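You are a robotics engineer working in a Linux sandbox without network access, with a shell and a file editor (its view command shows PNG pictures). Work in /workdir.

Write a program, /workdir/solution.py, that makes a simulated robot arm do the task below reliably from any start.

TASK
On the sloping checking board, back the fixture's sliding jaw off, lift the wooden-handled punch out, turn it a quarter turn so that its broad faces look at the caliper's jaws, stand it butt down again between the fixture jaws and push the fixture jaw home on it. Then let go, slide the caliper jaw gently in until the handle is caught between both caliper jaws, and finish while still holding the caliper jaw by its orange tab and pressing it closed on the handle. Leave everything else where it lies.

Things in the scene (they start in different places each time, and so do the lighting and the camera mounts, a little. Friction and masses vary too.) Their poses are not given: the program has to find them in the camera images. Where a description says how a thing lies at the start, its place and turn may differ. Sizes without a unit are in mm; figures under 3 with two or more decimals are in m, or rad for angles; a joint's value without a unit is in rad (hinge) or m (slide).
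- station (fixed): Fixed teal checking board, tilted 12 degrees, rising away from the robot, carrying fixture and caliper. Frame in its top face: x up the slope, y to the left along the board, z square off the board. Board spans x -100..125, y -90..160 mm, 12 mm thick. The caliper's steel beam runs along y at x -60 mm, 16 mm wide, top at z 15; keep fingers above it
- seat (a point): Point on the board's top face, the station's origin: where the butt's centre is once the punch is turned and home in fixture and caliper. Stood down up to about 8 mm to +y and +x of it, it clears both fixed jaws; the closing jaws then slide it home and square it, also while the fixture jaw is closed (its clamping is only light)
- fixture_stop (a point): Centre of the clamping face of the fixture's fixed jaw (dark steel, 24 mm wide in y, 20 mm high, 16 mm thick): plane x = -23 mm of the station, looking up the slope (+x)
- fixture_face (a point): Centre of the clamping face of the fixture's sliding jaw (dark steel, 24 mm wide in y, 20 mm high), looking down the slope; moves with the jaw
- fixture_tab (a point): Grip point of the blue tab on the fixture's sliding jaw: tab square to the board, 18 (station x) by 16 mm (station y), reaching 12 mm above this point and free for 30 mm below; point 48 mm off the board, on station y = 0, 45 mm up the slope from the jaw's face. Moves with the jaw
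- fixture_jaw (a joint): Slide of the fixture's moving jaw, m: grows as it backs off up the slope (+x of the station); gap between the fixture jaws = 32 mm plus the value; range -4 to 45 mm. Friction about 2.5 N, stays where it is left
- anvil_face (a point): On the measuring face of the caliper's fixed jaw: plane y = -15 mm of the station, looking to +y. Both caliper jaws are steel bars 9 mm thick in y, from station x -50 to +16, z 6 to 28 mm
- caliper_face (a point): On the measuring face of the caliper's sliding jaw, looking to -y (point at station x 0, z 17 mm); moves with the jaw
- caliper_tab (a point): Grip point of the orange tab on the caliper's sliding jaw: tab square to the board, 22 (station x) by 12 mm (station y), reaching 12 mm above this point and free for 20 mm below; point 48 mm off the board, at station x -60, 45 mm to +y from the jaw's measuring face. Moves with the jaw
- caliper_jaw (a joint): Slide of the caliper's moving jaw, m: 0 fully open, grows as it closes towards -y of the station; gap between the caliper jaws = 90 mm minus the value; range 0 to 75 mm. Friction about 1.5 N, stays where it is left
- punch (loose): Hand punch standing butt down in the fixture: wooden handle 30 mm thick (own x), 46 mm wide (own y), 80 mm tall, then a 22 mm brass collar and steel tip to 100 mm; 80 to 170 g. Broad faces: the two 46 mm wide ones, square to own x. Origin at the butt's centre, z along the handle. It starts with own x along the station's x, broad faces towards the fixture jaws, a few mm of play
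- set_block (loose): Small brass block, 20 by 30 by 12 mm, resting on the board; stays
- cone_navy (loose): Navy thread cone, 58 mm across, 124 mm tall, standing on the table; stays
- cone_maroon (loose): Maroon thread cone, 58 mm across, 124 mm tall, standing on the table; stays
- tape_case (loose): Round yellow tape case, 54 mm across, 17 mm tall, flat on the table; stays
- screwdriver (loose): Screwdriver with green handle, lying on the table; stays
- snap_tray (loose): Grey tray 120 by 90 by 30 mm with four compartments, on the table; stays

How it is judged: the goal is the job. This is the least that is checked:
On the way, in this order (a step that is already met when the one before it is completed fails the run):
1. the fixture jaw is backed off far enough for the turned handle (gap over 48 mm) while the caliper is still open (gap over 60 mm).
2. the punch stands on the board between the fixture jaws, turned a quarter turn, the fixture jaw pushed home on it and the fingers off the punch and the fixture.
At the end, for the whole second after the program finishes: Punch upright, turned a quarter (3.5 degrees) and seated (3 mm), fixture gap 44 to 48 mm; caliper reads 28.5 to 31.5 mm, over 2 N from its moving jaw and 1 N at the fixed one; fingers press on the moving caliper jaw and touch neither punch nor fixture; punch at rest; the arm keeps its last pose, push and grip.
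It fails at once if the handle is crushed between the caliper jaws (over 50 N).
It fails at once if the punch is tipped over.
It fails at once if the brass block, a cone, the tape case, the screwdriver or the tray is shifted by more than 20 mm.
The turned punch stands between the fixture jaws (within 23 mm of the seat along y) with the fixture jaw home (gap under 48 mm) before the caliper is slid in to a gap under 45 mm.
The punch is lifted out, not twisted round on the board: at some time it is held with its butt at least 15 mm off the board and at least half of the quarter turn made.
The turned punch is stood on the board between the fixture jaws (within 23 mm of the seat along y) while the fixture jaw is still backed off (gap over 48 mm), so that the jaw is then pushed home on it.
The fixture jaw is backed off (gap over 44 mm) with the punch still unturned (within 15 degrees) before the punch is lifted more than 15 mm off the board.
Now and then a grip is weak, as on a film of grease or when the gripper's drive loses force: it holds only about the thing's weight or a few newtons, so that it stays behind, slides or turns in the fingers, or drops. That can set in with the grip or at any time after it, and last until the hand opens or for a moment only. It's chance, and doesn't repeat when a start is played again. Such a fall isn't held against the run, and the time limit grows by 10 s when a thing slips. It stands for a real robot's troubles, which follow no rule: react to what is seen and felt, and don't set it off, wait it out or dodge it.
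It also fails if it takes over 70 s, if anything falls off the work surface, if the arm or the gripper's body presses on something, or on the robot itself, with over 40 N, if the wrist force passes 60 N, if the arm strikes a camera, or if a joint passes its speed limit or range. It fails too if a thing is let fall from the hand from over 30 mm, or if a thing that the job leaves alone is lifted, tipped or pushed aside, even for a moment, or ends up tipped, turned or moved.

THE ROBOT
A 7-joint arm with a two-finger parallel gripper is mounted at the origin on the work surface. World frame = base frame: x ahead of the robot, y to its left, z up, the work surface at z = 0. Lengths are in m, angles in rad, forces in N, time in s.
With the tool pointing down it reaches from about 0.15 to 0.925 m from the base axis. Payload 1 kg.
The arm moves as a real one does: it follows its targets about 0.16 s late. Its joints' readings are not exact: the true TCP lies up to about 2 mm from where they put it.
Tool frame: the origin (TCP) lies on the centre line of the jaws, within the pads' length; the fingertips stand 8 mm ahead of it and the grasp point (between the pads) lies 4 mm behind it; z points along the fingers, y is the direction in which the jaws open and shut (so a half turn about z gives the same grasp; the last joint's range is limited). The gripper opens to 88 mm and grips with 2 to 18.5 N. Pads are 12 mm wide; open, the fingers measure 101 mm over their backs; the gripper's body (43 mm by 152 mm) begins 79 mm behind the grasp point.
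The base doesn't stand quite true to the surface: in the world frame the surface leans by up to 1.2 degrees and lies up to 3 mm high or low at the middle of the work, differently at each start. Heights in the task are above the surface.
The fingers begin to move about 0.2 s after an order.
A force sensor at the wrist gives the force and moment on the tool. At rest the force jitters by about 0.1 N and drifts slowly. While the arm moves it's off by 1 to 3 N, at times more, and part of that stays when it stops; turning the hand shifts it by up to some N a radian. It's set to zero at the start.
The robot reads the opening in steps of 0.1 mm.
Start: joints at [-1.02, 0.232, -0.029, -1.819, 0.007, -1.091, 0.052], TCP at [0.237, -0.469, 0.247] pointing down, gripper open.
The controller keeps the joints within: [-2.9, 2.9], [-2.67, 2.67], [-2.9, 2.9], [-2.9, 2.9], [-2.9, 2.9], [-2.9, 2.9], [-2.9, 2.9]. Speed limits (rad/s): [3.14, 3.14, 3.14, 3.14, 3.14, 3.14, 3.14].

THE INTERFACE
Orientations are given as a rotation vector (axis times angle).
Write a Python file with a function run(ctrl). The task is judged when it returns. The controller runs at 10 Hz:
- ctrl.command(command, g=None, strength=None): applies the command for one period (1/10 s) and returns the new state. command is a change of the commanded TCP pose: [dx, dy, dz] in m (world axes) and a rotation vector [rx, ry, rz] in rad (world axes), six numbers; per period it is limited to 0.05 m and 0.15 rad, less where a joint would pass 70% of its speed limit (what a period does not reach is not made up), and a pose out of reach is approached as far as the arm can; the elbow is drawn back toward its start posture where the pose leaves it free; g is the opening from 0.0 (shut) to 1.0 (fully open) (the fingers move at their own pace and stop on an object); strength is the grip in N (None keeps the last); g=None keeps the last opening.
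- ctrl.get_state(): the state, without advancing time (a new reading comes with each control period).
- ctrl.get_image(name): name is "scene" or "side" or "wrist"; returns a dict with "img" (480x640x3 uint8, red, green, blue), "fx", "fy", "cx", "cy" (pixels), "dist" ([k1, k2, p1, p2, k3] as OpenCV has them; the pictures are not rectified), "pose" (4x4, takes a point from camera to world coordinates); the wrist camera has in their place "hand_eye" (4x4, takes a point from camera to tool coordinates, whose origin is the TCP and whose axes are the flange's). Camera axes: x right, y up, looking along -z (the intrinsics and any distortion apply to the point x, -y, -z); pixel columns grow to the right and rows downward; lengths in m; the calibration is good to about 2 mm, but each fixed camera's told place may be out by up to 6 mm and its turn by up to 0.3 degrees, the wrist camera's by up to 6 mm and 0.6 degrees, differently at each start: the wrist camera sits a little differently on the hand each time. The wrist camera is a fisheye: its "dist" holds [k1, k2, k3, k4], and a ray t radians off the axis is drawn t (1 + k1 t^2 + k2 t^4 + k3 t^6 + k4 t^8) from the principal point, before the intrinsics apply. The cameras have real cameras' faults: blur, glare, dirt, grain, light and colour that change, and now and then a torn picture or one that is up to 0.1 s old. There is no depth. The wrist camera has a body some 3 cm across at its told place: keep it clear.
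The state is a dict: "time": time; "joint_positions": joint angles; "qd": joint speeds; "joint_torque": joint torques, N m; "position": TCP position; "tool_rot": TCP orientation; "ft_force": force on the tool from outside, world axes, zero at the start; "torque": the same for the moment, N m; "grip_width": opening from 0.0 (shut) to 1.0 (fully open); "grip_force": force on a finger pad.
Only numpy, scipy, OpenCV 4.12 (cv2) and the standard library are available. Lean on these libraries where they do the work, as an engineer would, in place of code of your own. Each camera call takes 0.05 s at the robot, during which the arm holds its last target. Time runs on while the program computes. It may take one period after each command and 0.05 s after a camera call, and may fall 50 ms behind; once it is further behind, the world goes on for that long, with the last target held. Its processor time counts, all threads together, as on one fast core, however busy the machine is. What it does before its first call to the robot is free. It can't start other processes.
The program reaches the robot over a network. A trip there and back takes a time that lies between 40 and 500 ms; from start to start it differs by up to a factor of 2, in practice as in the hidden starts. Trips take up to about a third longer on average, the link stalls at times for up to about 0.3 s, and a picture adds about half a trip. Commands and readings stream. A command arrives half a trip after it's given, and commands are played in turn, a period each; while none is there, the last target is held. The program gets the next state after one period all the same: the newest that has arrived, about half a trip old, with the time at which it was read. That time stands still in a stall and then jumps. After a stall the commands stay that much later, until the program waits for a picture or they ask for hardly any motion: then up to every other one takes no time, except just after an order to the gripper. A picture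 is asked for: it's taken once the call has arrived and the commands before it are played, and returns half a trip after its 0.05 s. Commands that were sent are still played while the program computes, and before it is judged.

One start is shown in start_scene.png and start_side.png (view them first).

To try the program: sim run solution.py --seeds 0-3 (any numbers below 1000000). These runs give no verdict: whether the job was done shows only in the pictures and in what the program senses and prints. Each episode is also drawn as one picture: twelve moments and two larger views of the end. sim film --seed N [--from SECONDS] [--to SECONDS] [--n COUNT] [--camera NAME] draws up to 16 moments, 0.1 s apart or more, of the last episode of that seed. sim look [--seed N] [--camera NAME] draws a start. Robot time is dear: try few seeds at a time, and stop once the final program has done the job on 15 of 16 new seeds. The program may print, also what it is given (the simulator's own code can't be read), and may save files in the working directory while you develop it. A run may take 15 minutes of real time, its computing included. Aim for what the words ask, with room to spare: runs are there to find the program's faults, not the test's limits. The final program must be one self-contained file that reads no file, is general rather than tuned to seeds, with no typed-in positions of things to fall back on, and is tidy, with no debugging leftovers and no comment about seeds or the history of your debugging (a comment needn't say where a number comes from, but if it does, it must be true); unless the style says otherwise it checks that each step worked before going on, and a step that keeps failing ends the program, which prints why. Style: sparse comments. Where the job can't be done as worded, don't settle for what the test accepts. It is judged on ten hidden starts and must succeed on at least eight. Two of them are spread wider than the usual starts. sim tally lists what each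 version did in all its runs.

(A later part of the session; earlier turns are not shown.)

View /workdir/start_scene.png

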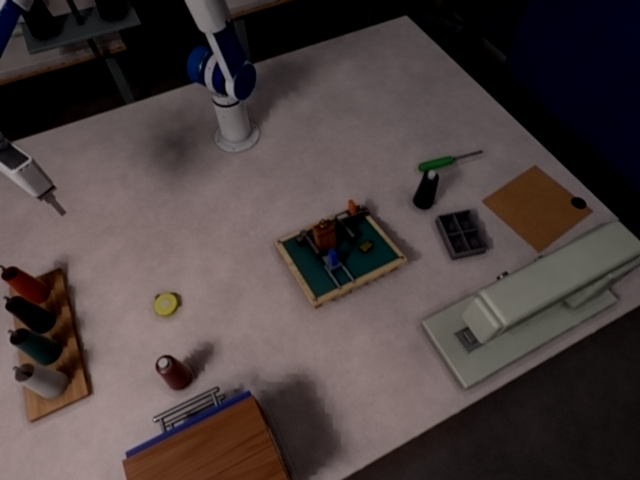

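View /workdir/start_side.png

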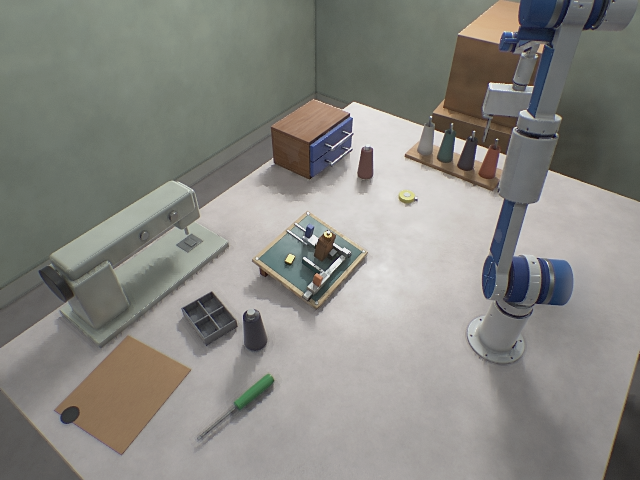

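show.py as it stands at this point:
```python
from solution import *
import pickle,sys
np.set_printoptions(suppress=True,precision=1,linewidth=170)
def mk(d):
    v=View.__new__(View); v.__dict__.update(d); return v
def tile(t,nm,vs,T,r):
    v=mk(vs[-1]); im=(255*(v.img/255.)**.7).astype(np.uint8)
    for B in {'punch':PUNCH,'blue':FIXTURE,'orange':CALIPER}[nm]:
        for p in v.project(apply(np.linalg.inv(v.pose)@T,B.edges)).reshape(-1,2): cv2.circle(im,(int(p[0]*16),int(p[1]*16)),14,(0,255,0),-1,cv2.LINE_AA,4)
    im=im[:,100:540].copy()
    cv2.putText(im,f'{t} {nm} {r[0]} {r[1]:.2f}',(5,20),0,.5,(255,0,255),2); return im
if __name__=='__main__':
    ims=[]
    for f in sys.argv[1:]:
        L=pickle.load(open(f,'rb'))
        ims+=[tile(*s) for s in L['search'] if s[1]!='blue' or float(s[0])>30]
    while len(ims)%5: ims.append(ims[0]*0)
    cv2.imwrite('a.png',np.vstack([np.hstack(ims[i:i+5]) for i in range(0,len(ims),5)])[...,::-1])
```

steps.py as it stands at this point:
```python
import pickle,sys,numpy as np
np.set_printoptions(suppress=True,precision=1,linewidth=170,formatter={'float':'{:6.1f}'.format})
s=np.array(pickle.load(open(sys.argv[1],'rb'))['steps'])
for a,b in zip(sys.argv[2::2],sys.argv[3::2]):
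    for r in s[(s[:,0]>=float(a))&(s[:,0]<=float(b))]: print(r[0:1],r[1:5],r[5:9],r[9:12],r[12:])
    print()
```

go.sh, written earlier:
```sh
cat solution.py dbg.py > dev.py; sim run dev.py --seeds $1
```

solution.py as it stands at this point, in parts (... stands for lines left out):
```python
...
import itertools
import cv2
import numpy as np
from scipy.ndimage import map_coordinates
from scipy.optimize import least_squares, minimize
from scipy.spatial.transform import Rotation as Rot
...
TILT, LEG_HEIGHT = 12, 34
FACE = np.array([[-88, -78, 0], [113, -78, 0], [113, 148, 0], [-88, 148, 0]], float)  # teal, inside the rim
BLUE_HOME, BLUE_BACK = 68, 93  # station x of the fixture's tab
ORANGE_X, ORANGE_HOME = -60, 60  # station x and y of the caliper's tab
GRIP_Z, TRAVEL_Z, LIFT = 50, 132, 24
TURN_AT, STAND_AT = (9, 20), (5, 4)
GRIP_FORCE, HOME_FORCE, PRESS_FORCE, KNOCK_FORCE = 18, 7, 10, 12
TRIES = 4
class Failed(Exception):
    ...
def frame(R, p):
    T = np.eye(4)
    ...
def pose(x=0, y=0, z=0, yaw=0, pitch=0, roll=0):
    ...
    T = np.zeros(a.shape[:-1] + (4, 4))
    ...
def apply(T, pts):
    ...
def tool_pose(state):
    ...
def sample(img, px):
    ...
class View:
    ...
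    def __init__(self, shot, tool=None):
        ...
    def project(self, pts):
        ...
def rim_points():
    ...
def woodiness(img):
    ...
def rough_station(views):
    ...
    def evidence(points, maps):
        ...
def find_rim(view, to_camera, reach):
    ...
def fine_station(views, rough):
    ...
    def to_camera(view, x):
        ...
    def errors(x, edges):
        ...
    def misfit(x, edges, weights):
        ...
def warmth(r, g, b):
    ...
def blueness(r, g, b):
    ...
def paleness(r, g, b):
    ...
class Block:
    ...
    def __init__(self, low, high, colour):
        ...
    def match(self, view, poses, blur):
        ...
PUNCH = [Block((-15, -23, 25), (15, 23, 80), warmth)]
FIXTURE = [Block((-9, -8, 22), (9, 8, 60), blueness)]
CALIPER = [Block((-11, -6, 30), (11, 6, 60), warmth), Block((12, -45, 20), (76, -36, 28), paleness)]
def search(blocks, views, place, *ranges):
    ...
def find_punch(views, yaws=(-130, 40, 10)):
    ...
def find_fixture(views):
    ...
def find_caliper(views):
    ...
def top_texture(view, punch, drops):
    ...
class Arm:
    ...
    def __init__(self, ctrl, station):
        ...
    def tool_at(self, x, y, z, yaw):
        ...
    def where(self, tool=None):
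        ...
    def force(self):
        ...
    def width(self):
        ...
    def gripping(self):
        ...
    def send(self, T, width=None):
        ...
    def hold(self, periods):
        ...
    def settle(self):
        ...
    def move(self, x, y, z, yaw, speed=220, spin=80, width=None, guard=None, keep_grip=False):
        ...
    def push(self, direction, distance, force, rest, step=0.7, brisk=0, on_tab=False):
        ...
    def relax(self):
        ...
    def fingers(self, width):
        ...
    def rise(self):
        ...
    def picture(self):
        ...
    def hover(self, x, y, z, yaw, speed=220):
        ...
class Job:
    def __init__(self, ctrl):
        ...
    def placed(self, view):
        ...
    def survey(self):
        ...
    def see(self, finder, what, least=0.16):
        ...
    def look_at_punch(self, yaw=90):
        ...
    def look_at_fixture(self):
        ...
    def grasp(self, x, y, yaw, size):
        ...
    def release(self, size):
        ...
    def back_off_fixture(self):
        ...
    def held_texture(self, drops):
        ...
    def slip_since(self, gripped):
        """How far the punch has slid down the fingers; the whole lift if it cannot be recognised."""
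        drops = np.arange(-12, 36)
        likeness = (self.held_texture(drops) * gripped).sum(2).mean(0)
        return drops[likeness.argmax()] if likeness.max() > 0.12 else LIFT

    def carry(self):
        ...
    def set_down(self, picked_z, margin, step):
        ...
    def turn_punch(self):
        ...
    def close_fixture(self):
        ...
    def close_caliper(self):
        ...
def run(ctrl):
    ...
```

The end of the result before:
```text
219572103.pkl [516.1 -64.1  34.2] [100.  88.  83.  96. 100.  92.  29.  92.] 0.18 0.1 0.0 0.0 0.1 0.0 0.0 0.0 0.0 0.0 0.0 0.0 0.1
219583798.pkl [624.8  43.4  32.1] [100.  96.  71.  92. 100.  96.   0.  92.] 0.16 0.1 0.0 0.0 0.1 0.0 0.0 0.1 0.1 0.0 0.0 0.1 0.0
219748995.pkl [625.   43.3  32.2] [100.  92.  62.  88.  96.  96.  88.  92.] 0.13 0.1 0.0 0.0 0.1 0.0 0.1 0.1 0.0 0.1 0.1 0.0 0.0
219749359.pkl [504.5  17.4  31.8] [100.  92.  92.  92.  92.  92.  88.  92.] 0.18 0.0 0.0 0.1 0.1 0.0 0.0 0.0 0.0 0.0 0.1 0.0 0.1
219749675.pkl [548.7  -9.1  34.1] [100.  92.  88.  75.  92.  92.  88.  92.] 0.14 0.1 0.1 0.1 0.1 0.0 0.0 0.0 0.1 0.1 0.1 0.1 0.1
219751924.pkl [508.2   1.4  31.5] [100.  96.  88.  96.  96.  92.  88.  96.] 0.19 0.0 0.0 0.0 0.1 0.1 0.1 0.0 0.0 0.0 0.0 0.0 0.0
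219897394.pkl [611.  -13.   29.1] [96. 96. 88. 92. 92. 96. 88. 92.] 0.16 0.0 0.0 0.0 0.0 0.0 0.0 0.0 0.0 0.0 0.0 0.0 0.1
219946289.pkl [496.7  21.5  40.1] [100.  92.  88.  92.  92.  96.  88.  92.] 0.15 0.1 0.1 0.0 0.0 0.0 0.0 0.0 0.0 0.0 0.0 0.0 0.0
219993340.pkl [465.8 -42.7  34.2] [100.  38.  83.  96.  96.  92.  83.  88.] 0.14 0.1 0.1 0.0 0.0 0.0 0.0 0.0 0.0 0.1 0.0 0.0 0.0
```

```bash
cd /workdir; python3 - <<'E'
s=open('solution.py').read()
def rep(a,b):
    global s
    assert s.count(a)==1,a
    s=s.replace(a,b)
rep('''; the whole lift if it cannot be recognised."""''',''', by sight or, in poor light, by its weight."""''')
rep('''        return drops[likeness.argmax()] if likeness.max() > 0.12 else LIFT
''','''        if likeness.max() > 0.25:
            return drops[likeness.argmax()]
        return 0 if (self.rest - self.arm.hold(3))[2] > 0.4 else LIFT
''')
open('solution.py','w').write(s)
E
sim run --help >/dev/null; sh go.sh 102,103,105,118,120,123 | grep -v "drawn"
```

```text
seed 102: ran (51.43 s, 0.49 s of it while the program computed)
  peaks (forces smoothed over 0.04 s; joint_speed as a share of its limit): {'wrist_N': 11.78, 'joint_speed': 0.52}
  printed:
      5.2 station [537.7  12.1  26.6] [ -7.1 -11.9   0.4] cam [0.2 0.8 0.1] agree [100.  92.  92.  92.  92.  96.  92.  88.]
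      5.2  see blue [56.5] 0.43
      5.2  see orange [99.] 0.38
      5.3  see punch [-6.4 15.1 -1. ] 0.4
      8.4 grasp [56.5  0.  90.  18. ] True F [-0.5  0.1  0.9] w 17.9 18.0
      9.5  creep (1, 0, 0) False at [88.1  0.  50.  90.2] F [-3.4 -0.9 -0.4] w 17.9
     12.6  see punch [-6.9 13.8 -1.1] 0.54
     12.8  see blue [93.2] 0.29
     16.0 grasp [-5.9 13.8 88.9 30. ] True F [ 0.1 -0.1  0.1] w 29.8 18.0
     16.7  GUARD (np.float64(-4.3888888888888005), np.float64(13.777777777777786), np.float64(74.0), np.float64(88.88888888888887)) [-6.3 13.5 50.1 88.9] [ 0.4 -0.1 -0.5]
     17.1  slip 0 score 0.93 dFz -0.71
    the punch is not held as it was (slipped 0 mm); setting it down
     18.2  creep (0, 0, -1) False at [-6.5 13.3 46.4 88.9] F [0.2 0.1 0.5] w 29.9
     20.8  see punch [-7.8 14.2 -2.2] 0.56
     24.1 grasp [-6.8 14.2 87.8 30. ] True F [-0.1  0.  -0. ] w 29.8 17.9
     25.6  slip 0 score 0.92 dFz -1.2
     28.3  slip -3 score 0.29 dFz -1.51
     30.5  creep (0, 0, -1) True at [ 5.1  4.5 49.6  0.1] F [-2.9 -0.2  7.4] w 29.8
     33.8  see punch [  2.9   4.9 -88.9] 0.53
     37.1 grasp [93.2  0.  90.  18. ] True F [ 0.7  0.  -1. ] w 17.9 18.0
     39.1  creep (-1, 0, 0) True at [68.6 -0.3 49.7 90.1] F [ 8.3 -0.3 -6.4] w 17.9
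     41.9  see punch [ -0.2   4.9 -90. ] 0.53
     42.0  see blue [68.8] 0.49
     46.2 grasp [-60.  99.   0.  12.] True F [ 0.4 -0.1 -3.7] w 11.9 18.0
     49.6  creep (0, -1, 0) True at [-60.8  59.3  49.4   0.4] F [-2.6 11.  -1.2] w 11.9
    done: holding the caliper closed on the handle with 11 N
     50.1 data/run_220288445.pkl
seed 103: ran (44.38 s, 0.53 s of it while the program computed)
  peaks (forces smoothed over 0.04 s; joint_speed as a share of its limit): {'wrist_N': 11.52, 'joint_speed': 0.56}
  printed:
      5.4 station [526.3  28.3  30.6] [ 12.1 -12.5   0.6] cam [-2.9 -3.3 -0.8] agree [100.  96.  83.  88.  92.  96.  83.  92.]
      5.4  see blue [58.2] 0.43
      5.5  see orange [116.2] 0.26
      5.5  see punch [-6.9 12.9 -1. ] 0.46
      8.9 grasp [58.2  0.  90.  18. ] True F [-0.7  0.1  0.9] w 17.9 18.0
      9.9  creep (1, 0, 0) False at [78.7  0.1 50.  90.2] F [-3.1  0.6  1.2] w 17.9
     13.5  see punch [-6.  12.  -1.1] 0.51
     13.6  see blue [93.5] 0.55
     16.8 grasp [-5.  12.  88.9 30. ] True F [-0.3 -0.1  0.2] w 29.8 17.9
     18.7  slip 0 score 0.98 dFz -1.0
     21.2  slip 0 score 0.41 dFz -1.32
     23.3  creep (0, 0, -1) True at [ 4.5  3.5 50.1 -0.1] F [-1.5  1.   6.3] w 29.8
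     26.7  see punch [  2.4   4.4 -90. ] 0.55
     30.1 grasp [93.5  0.  90.  18. ] True F [-0.8  0.4  0.5] w 17.9 18.0
     32.0  creep (-1, 0, 0) True at [68.9 -0.3 49.6 90.1] F [ 8.3 -1.1 -6. ] w 17.9
     34.6  see punch [  0.7   4.4 -90. ] 0.58
     34.7  see blue [70.5] 0.47
     38.9 grasp [-60.  116.2   0.   12. ] True F [-0.4  0.1  3. ] w 11.9 18.0
     42.6  creep (0, -1, 0) True at [-60.4  59.9  50.5   0.4] F [ 0.4 11.3  2.5] w 11.9
    done: holding the caliper closed on the handle with 11 N
     43.0 data/run_220280365.pkl
seed 105: ran (43.59 s, 0.47 s of it while the program computed)
  peaks (forces smoothed over 0.04 s; joint_speed as a share of its limit): {'wrist_N': 11.08, 'joint_speed': 0.52}
  printed:
      5.0 station [564.3 -52.5  36. ] [  0.6 -11.4   0.2] cam [-4.1  0.2  0.1] agree [100.  96.  88.  92.  92.  96.  88.  92.]
      5.0  see blue [57.7] 0.51
      5.1  see orange [107.5] 0.47
      5.1  see punch [-7.3 12.9  0. ] 0.53
      8.2 grasp [57.7  0.  90.  18. ] True F [-1.1  0.5  1.1] w 17.9 18.0
      9.2  creep (1, 0, 0) False at [85.1 -0.1 50.  90.1] F [-3.2 -0.3 -0.3] w 17.9
     12.6  see punch [-7.3 12.4 -1.1] 0.56
     12.8  see blue [92.5] 0.4
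     15.9 grasp [-6.3 12.4 88.9 30. ] True F [ 0.1 -0.3 -0.3] w 29.8 18.0
     17.5  slip 0 score 0.98 dFz -1.43
     20.2  slip 0 score 0.53 dFz -1.57
     22.5  creep (0, 0, -1) True at [ 4.3  3.8 49.9 -0. ] F [-2.9  2.   7.4] w 29.8
     26.1  see punch [  4.2   4.4 -88.9] 0.57
     29.4 grasp [92.5  0.  90.  18. ] True F [ 0.2  0.2 -0.6] w 17.9 18.0
     31.6  creep (-1, 0, 0) True at [68.  -0.3 49.3 90.2] F [ 8.6 -0.2 -6. ] w 17.9
     34.1  see punch [ -0.2   4.4 -91.1] 0.55
     34.2  see blue [69.7] 0.5
     38.4 grasp [-60.  107.5   0.   12. ] True F [ 0.6  0.  -2.6] w 11.9 18.0
     41.8  creep (0, -1, 0) True at [-61.   60.5  50.    0.4] F [-2.6 10.4  0.6] w 11.9
    done: holding the caliper closed on the handle with 11 N
     42.2 data/run_220279046.pkl
seed 118: ran (50.88 s, 0.57 s of it while the program computed)
  peaks (forces smoothed over 0.04 s; joint_speed as a share of its limit): {'wrist_N': 14.21, 'joint_speed': 0.53}
  printed:
      5.6 station [471.9 137.8  31. ] [-10.4 -12.1   1.2] cam [ 1.2 -0.8 -0.2] agree [100.  96.  75.  92.  92.  96.  83.  92.]
      5.6  see blue [59.] 0.54
      5.6  see orange [112.] 0.28
      5.7  see punch [-6.4 12.4 -2. ] 0.42
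    no firm grip; letting go
      9.8 grasp [59.  0. 90. 18.] False F [ 0.8  0.6 -1.2] w 38.0 0.0
     11.4  see punch [-6.4 12.9  0. ] 0.37
     11.6  see blue [59.5] 0.41
     15.0 grasp [59.5  0.  90.  18. ] True F [ 0.3  0.  -0.2] w 17.9 18.0
     16.0  creep (1, 0, 0) False at [85.3 -0.8 49.8 90. ] F [-2.6  0.8 -1.2] w 17.9
     19.1  see punch [-6.  12.9 -1.1] 0.27
     19.2  see blue [93.] 0.42
     22.6 grasp [-5.  12.9 88.9 30. ] True F [-0.5 -0.5  0.1] w 29.9 17.8
     24.2  slip 0 score 0.6 dFz -1.14
     27.1  slip 0 score 0.17 dFz -1.18
     29.2  creep (0, 0, -1) True at [ 4.3  3.6 50.1 -0. ] F [-2.5 -0.5  7.7] w 29.9
     32.6  see punch [  1.6   4.9 -87.8] 0.44
     36.4 grasp [93.  0. 90. 18.] True F [ 0.8 -0.2 -0.5] w 17.9 18.0
     38.3  creep (-1, 0, 0) True at [69.3 -0.6 49.7 90.1] F [10.4 -0.5 -7.6] w 17.9
     41.0  see punch [  1.1   4.9 -91.1] 0.39
     41.1  see blue [70.3] 0.38
     45.5 grasp [-60. 112.   0.  12.] True F [-0.3 -0.   2. ] w 11.9 18.0
     49.1  creep (0, -1, 0) True at [-60.2  60.1  50.6   0.3] F [-1.8 10.7 -4.8] w 11.9
    done: holding the caliper closed on the handle with 11 N
     49.5 data/run_220285822.pkl
seed 120: ran (48.87 s, 0.69 s of it while the program computed)
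  peaks (forces smoothed over 0.04 s; joint_speed as a share of its limit): {'wrist_N': 15.03, 'joint_speed': 0.53}
  printed:
      4.9 station [ 492.8 -187.8   29.5] [  4.9 -11.3   0.2] cam [ 2.4 -0.3 -0.1] agree [92. 96. 83. 25. 92. 92. 92. 12.]
      8.9 station [ 492.8 -186.8   29.7] [  4.9 -11.5  -0.1] cam [1.1 0.3 0.1] agree [ 92.  67.  75.  42. 100.  96.  12.  42.]
      8.9  see blue [56.] 0.28
      9.0  see orange [106.] 0.24
      9.1  see punch [-6.9 16.9  0. ] 0.35
     12.3 grasp [56.  0. 90. 18.] True F [-0.1  0.2  0. ] w 17.9 18.0
     13.4  creep (1, 0, 0) False at [83.6  0.4 49.4 90.2] F [-3.3  1.6 -1.7] w 17.9
     16.9  see punch [-8.2 14.7  0. ] 0.32
     17.0  see blue [94.5] 0.38
     20.2 grasp [-7.2 14.7 90.  30. ] True F [ 0.3 -0.1  0.7] w 29.8 18.0
     21.9  slip 0 score 0.92 dFz -0.68
     24.6  slip -2 score 0.33 dFz -0.91
     26.7  creep (0, 0, -1) True at [ 4.7  3.9 50.   0. ] F [-1.1  1.2  5.7] w 29.8
     30.4  see punch [  3.8   4.4 -91.1] 0.44
     34.1 grasp [94.5  0.  90.  18. ] True F [ 0.6 -0.2 -0.6] w 17.9 18.0
     36.5  creep (-1, 0, 0) True at [68.3 -0.5 49.6 90.2] F [ 9.3 -1.9 -5.7] w 17.9
     39.4  see punch [  0.2   4.4 -90. ] 0.36
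     39.5  see blue [69.2] 0.44
     43.6 grasp [-60. 106.   0.  12.] True F [ 0.6 -1.5 -3.1] w 11.9 18.0
     47.1  creep (0, -1, 0) True at [-60.3  58.4  49.7   0.3] F [ 0.6 11.2  5.6] w 11.9
    done: holding the caliper closed on the handle with 12 N
     47.5 data/run_220312613.pkl
seed 123: ran (42.48 s, 0.53 s of it while the program computed)
  peaks (forces smoothed over 0.04 s; joint_speed as a share of its limit): {'wrist_N': 11.31, 'joint_speed': 0.5}
  printed:
      4.4 station [ 559.9 -216.1   35. ] [-10.9 -11.3   1. ] cam [ 1.2 -1.6 -0.4] agree [100.  92.  83.  88.  96.  92.  83.  88.]
      4.4  see blue [58.7] 0.51
      4.5  see orange [116.5] 0.43
      4.5  see punch [-7.8 19.1 -1. ] 0.46
      7.6 grasp [58.7  0.  90.  18. ] True F [-0.7  0.2  0.8] w 17.9 18.0
      8.6  creep (1, 0, 0) False at [86.5  0.1 50.  90.1] F [-2.9 -0.1  0.4] w 17.9
     11.6  see punch [-7.8 18.7 -2.2] 0.48
     11.7  see blue [92.8] 0.42
     14.9 grasp [-6.8 18.7 87.8 30. ] True F [ 0.2  0.3 -0.2] w 29.8 17.9
     16.4  slip 0 score 0.97 dFz -1.89
     19.0  slip 0 score 0.56 dFz -1.68
     21.6  creep (0, 0, -1) True at [ 5.   3.6 50.1 -0. ] F [-2.6  1.7  7.5] w 29.8
     24.9  see punch [  2.9   4.  -88.9] 0.52
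     28.2 grasp [92.8  0.  90.  18. ] True F [ 0.1 -0.1 -0.4] w 17.9 18.0
     30.2  creep (-1, 0, 0) True at [68.3 -0.  49.4 90.2] F [ 8.9 -0.8 -5.4] w 17.9
     32.8  see punch [ -0.2   4.  -91.1] 0.49
     32.9  see blue [69.7] 0.43
     37.1 grasp [-60.  116.5   0.   12. ] True F [ 0.2 -0.2 -1.3] w 11.9 18.0
     40.7  creep (0, -1, 0) True at [-60.7  60.6  50.5   0.3] F [-1.8 10.6  1.7] w 11.9
    done: holding the caliper closed on the handle with 11 N
     41.1 data/run_220310197.pkl
6 run
```

```bash
cd /workdir; python3 - <<'E'
from show import *
ims=[]
for f in ['220312613','220285822']:
    L=pickle.load(open(f'data/run_{f}.pkl','rb'))
    r=[v['img'][:,100:540] for v in L['survey'][0]]
    r+=[tile(*s) for s in L['search'] if s[1]=='punch'][-3:]
    ims.append(np.hstack(r))
cv2.imwrite('a.png',np.vstack(ims)[...,::-1])
E
python3 steps.py data/run_220285822.pkl 7.6 9 47.5 50; python3 steps.py data/run_220288445.pkl 15.8 19; cp pics/film_*_118.png b.png
```

View /workdir/a.png

View /workdir/b.png

```text
[   7.8] [  59.0    0.0   50.0   90.0] [  58.8   -0.1   54.0   90.2] [  -0.5   -0.1   -0.3] [  40.0    0.0]
[   7.9] [  59.0    0.0   50.0   90.0] [  59.1    0.1   53.6   90.2] [  -0.5    0.0    0.1] [  40.0    0.0]
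[   8.0] [  59.0    0.0   50.0   90.0] [  59.1   -0.1   51.9   90.2] [  -0.1    0.1    0.5] [  40.0    0.0]
[   8.1] [  59.0    0.0   50.0   90.0] [  58.6   -0.4   50.5   90.2] [  -0.3   -0.6   -0.1] [  40.0    0.0]
[   8.2] [  59.0    0.0   50.0   90.0] [  58.0   -0.7   49.8   90.2] [  -0.3   -0.3    0.1] [  40.0    0.0]
[   8.3] [  59.0    0.0   50.0   90.0] [  58.2   -0.5   49.8   90.2] [  -0.3    0.1    0.2] [  40.0    0.0]
[   8.4] [  59.0    0.0   50.0   90.0] [  58.6   -0.3   49.9   90.2] [  -0.3    0.1    0.1] [  40.0    0.0]
[   8.5] [  59.0    0.0   50.0   90.0] [  58.8   -0.2   50.0   90.2] [  -0.3   -0.3    0.3] [  40.0    0.0]
[   8.6] [  59.0    0.0   50.0   90.0] [  58.9   -0.1   50.0   90.2] [  -0.3   -0.4    0.1] [  40.0    0.0]
[   8.7] [  58.9   -0.1   50.0   90.2] [  58.9   -0.1   50.0   90.2] [  -0.2   -0.2   -0.0] [  29.8    0.0]
[   8.8] [  58.9   -0.1   50.0   90.2] [  58.9   -0.1   50.0   90.2] [  -0.0   -0.4    0.7] [  17.9   18.0]
[   8.9] [  58.9   -0.1   50.0   90.2] [  58.9   -0.1   50.0   90.2] [  -0.2   -0.3    0.2] [  17.9   18.0]
[   9.0] [  58.9   -0.1   50.0   90.2] [  58.9   -0.1   50.0   90.2] [  -0.3   -0.2    0.4] [  17.9   18.0]

[  47.6] [ -59.6   62.7   50.3    0.0] [ -60.3   64.8   50.4    0.1] [   0.4    1.6    1.8] [  11.9   18.0]
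[  47.7] [ -59.6   62.0   50.4    0.0] [ -60.3   64.0   50.4    0.1] [   0.8    1.9    2.3] [  11.9   18.0]
[  47.8] [ -59.6   61.3   50.4    0.0] [ -60.3   63.3   50.4    0.1] [   0.1    1.2    2.6] [  11.9   18.0]
[  47.9] [ -59.6   60.6   50.5    0.0] [ -60.3   62.8   50.4    0.1] [  -0.1    2.2    2.5] [  11.9   18.0]
[  48.0] [ -59.6   59.9   50.5    0.0] [ -60.3   62.2   50.5    0.1] [  -0.3    2.0    1.9] [  11.9   18.0]
[  48.1] [ -59.6   59.2   50.6    0.0] [ -60.3   61.3   50.5    0.1] [   0.1    1.4    1.6] [  11.9   18.0]
[  48.2] [ -59.6   58.5   50.6    0.0] [ -60.3   60.4   50.5    0.1] [  -0.6    1.9    1.8] [  11.9   18.0]
[  48.3] [ -59.6   57.8   50.6    0.0] [ -60.3   60.2   50.5    0.1] [  -0.8    3.9    0.1] [  11.9   18.0]
[  48.4] [ -59.6   57.1   50.6    0.0] [ -60.2   60.2   50.5    0.1] [  -0.9    5.5   -1.6] [  11.9   18.0]
[  48.5] [ -59.6   56.4   50.6    0.0] [ -60.2   60.2   50.5    0.1] [  -1.1    6.5   -3.0] [  11.9   18.0]
[  48.6] [ -59.7   55.7   50.5    0.0] [ -60.2   60.2   50.6    0.1] [  -1.1    8.1   -4.1] [  11.9   18.1]
[  48.7] [ -59.7   55.2   50.5    0.0] [ -60.2   60.2   50.6    0.2] [  -0.9    8.7   -5.1] [  11.9   18.1]
[  48.8] [ -59.7   54.8   50.4    0.0] [ -60.2   60.2   50.6    0.2] [  -1.1    9.1   -5.6] [  11.9   18.1]
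[  48.9] [ -59.8   54.4   50.3    0.0] [ -60.2   60.2   50.6    0.2] [  -1.3    9.9   -5.5] [  11.9   18.1]
[  49.0] [ -59.8   54.4   50.3    0.0] [ -60.2   60.1   50.6    0.3] [  -1.4   10.2   -5.2] [  11.9   18.1]
[  49.1] [ -59.8   54.4   50.3    0.0] [ -60.2   60.1   50.6    0.3] [  -1.4   10.5   -4.8] [  11.9   18.2]
[  49.2] [ -59.8   54.4   50.3    0.0] [ -60.2   60.1   50.6    0.3] [  -1.0   10.8   -5.0] [  11.9   18.2]
[  49.3] [ -59.8   54.4   50.3    0.0] [ -60.2   60.1   50.6    0.3] [  -1.3   10.5   -4.8] [  11.9   18.2]
[  49.4] [ -59.8   54.4   50.3    0.0] [ -60.2   60.1   50.6    0.3] [  -1.1   10.3   -4.7] [  11.9   18.2]
[  49.5] [ -59.8   54.4   50.3    0.0] [ -60.2   60.2   50.6    0.3] [  -1.1   10.2   -4.4] [  11.9   18.2]

[  15.8] [  -5.9   13.8   50.0   88.9] [  -6.7   13.4   49.9   88.9] [   0.2    0.0   -0.1] [  39.1    0.0]
[  15.9] [  -5.9   13.8   50.0   88.9] [  -6.5   13.5   49.9   88.9] [   0.1    0.1    0.1] [  29.8   18.0]
[  16.0] [  -5.9   13.8   50.0   88.9] [  -6.5   13.5   50.0   88.9] [   0.1   -0.2    0.2] [  29.8   18.0]
[  16.1] [  -5.9   13.8   50.0   88.9] [  -6.5   13.5   49.9   88.9] [  -0.0   -0.1    0.2] [  29.9    6.8]
[  16.2] [  -5.9   13.8   50.0   88.9] [  -6.5   13.5   49.9   88.9] [  -0.6   -0.3    0.0] [  29.9    4.6]
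[  16.3] [  -5.9   13.8   50.0   88.9] [  -6.4   13.5   49.9   88.9] [  -0.2    0.2   -0.2] [  29.9    4.6]
[  16.6] [  -5.8   13.8   51.6   88.9] [  -6.2   13.6   50.0   88.9] [  -0.0   -0.1   -0.4] [  29.9    4.6]
[  16.7] [  -6.2   13.6   50.0   88.9] [  -6.3   13.5   50.1   88.9] [   0.4   -0.1   -0.5] [  29.9    4.6]
[  16.8] [  -6.2   13.6   50.0   88.9] [  -6.3   13.5   50.2   88.9] [   0.4   -0.0   -0.2] [  29.9    4.6]
[  16.9] [  -6.2   13.6   50.0   88.9] [  -6.4   13.5   50.2   88.9] [  -0.2   -0.0   -0.1] [  29.9    4.6]
[  17.0] [  -6.2   13.6   50.0   88.9] [  -6.2   13.4   50.2   88.9] [  -0.1   -0.2   -0.6] [  29.9    4.6]
[  17.2] [  -6.2   13.6   50.0   88.9] [  -6.1   13.4   50.3   88.9] [  -0.3   -0.1   -0.1] [  29.9    4.6]
[  17.3] [  -6.2   13.6   50.0   88.9] [  -6.1   13.4   50.3   88.9] [  -0.2    0.1   -0.5] [  29.9    4.6]
[  17.4] [  -6.2   13.6   50.0   88.9] [  -6.1   13.4   50.3   88.9] [   0.1   -0.2   -0.3] [  29.9    4.6]
[  17.5] [  -6.2   13.6   50.0   88.9] [  -6.2   13.4   50.3   88.9] [   0.1   -0.2   -0.4] [  29.9    4.6]
[  17.6] [  -6.2   13.6   50.0   88.9] [  -6.2   13.4   50.4   88.9] [   0.1    0.2   -0.5] [  29.9    4.6]
[  17.7] [  -6.2   13.6   50.0   88.9] [  -6.2   13.4   50.4   88.9] [   0.3   -0.0   -0.2] [  29.9    4.6]
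[  17.8] [  -6.2   13.6   48.8   88.9] [  -6.2   13.4   50.4   88.9] [   0.1    0.1    0.3] [  29.9    4.6]
[  17.9] [  -6.2   13.6   47.6   88.9] [  -6.3   13.3   49.9   88.9] [   0.3   -0.0    0.3] [  29.9    4.6]
[  18.0] [  -6.2   13.6   46.4   88.9] [  -6.4   13.3   48.8   88.9] [  -0.1   -0.6    0.5] [  29.9    4.6]
[  18.1] [  -6.2   13.6   45.2   88.9] [  -6.5   13.3   47.5   88.9] [  -0.1    0.0    0.6] [  29.9    4.6]
[  18.2] [  -6.2   13.6   44.0   88.9] [  -6.5   13.3   46.4   88.9] [   0.2    0.0    0.6] [  29.9    4.6]
[  18.3] [  -6.5   13.3   46.4   88.9] [  -6.5   13.3   45.2   88.9] [   0.3    0.4    0.7] [  29.9    4.6]
[  18.4] [  -6.5   13.3   46.4   88.9] [  -6.7   13.3   44.9   88.9] [  -0.0   -0.2   -0.2] [  29.9    4.6]
[  18.5] [  -6.5   13.3   46.4   88.9] [  -7.1   13.1   45.0   88.9] [   0.1   -0.4   -0.3] [  29.9    4.6]
[  18.6] [  -6.5   13.3   46.4   88.9] [  -7.1   13.0   45.5   88.9] [   0.3   -0.4    0.3] [  35.1    0.0]
[  18.7] [  -6.5   13.3   46.4   88.9] [  -7.0   13.0   45.9   88.9] [  -0.1    0.3    0.2] [  47.5    0.0]
[  18.8] [  -6.5   13.3   46.4   88.9] [  -6.9   13.0   46.1   88.9] [   0.1   -0.2    0.4] [  49.7    0.0]
[  18.9] [  -6.5   13.3   46.4   88.9] [  -6.9   13.0   46.3   88.9] [   0.1    0.2   -0.0] [  50.0    0.0]
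[  19.0] [  -6.5   13.3   46.4   88.9] [  -6.9   13.0   46.3   88.9] [  -0.0    0.1    0.2] [  50.0    0.0]
```

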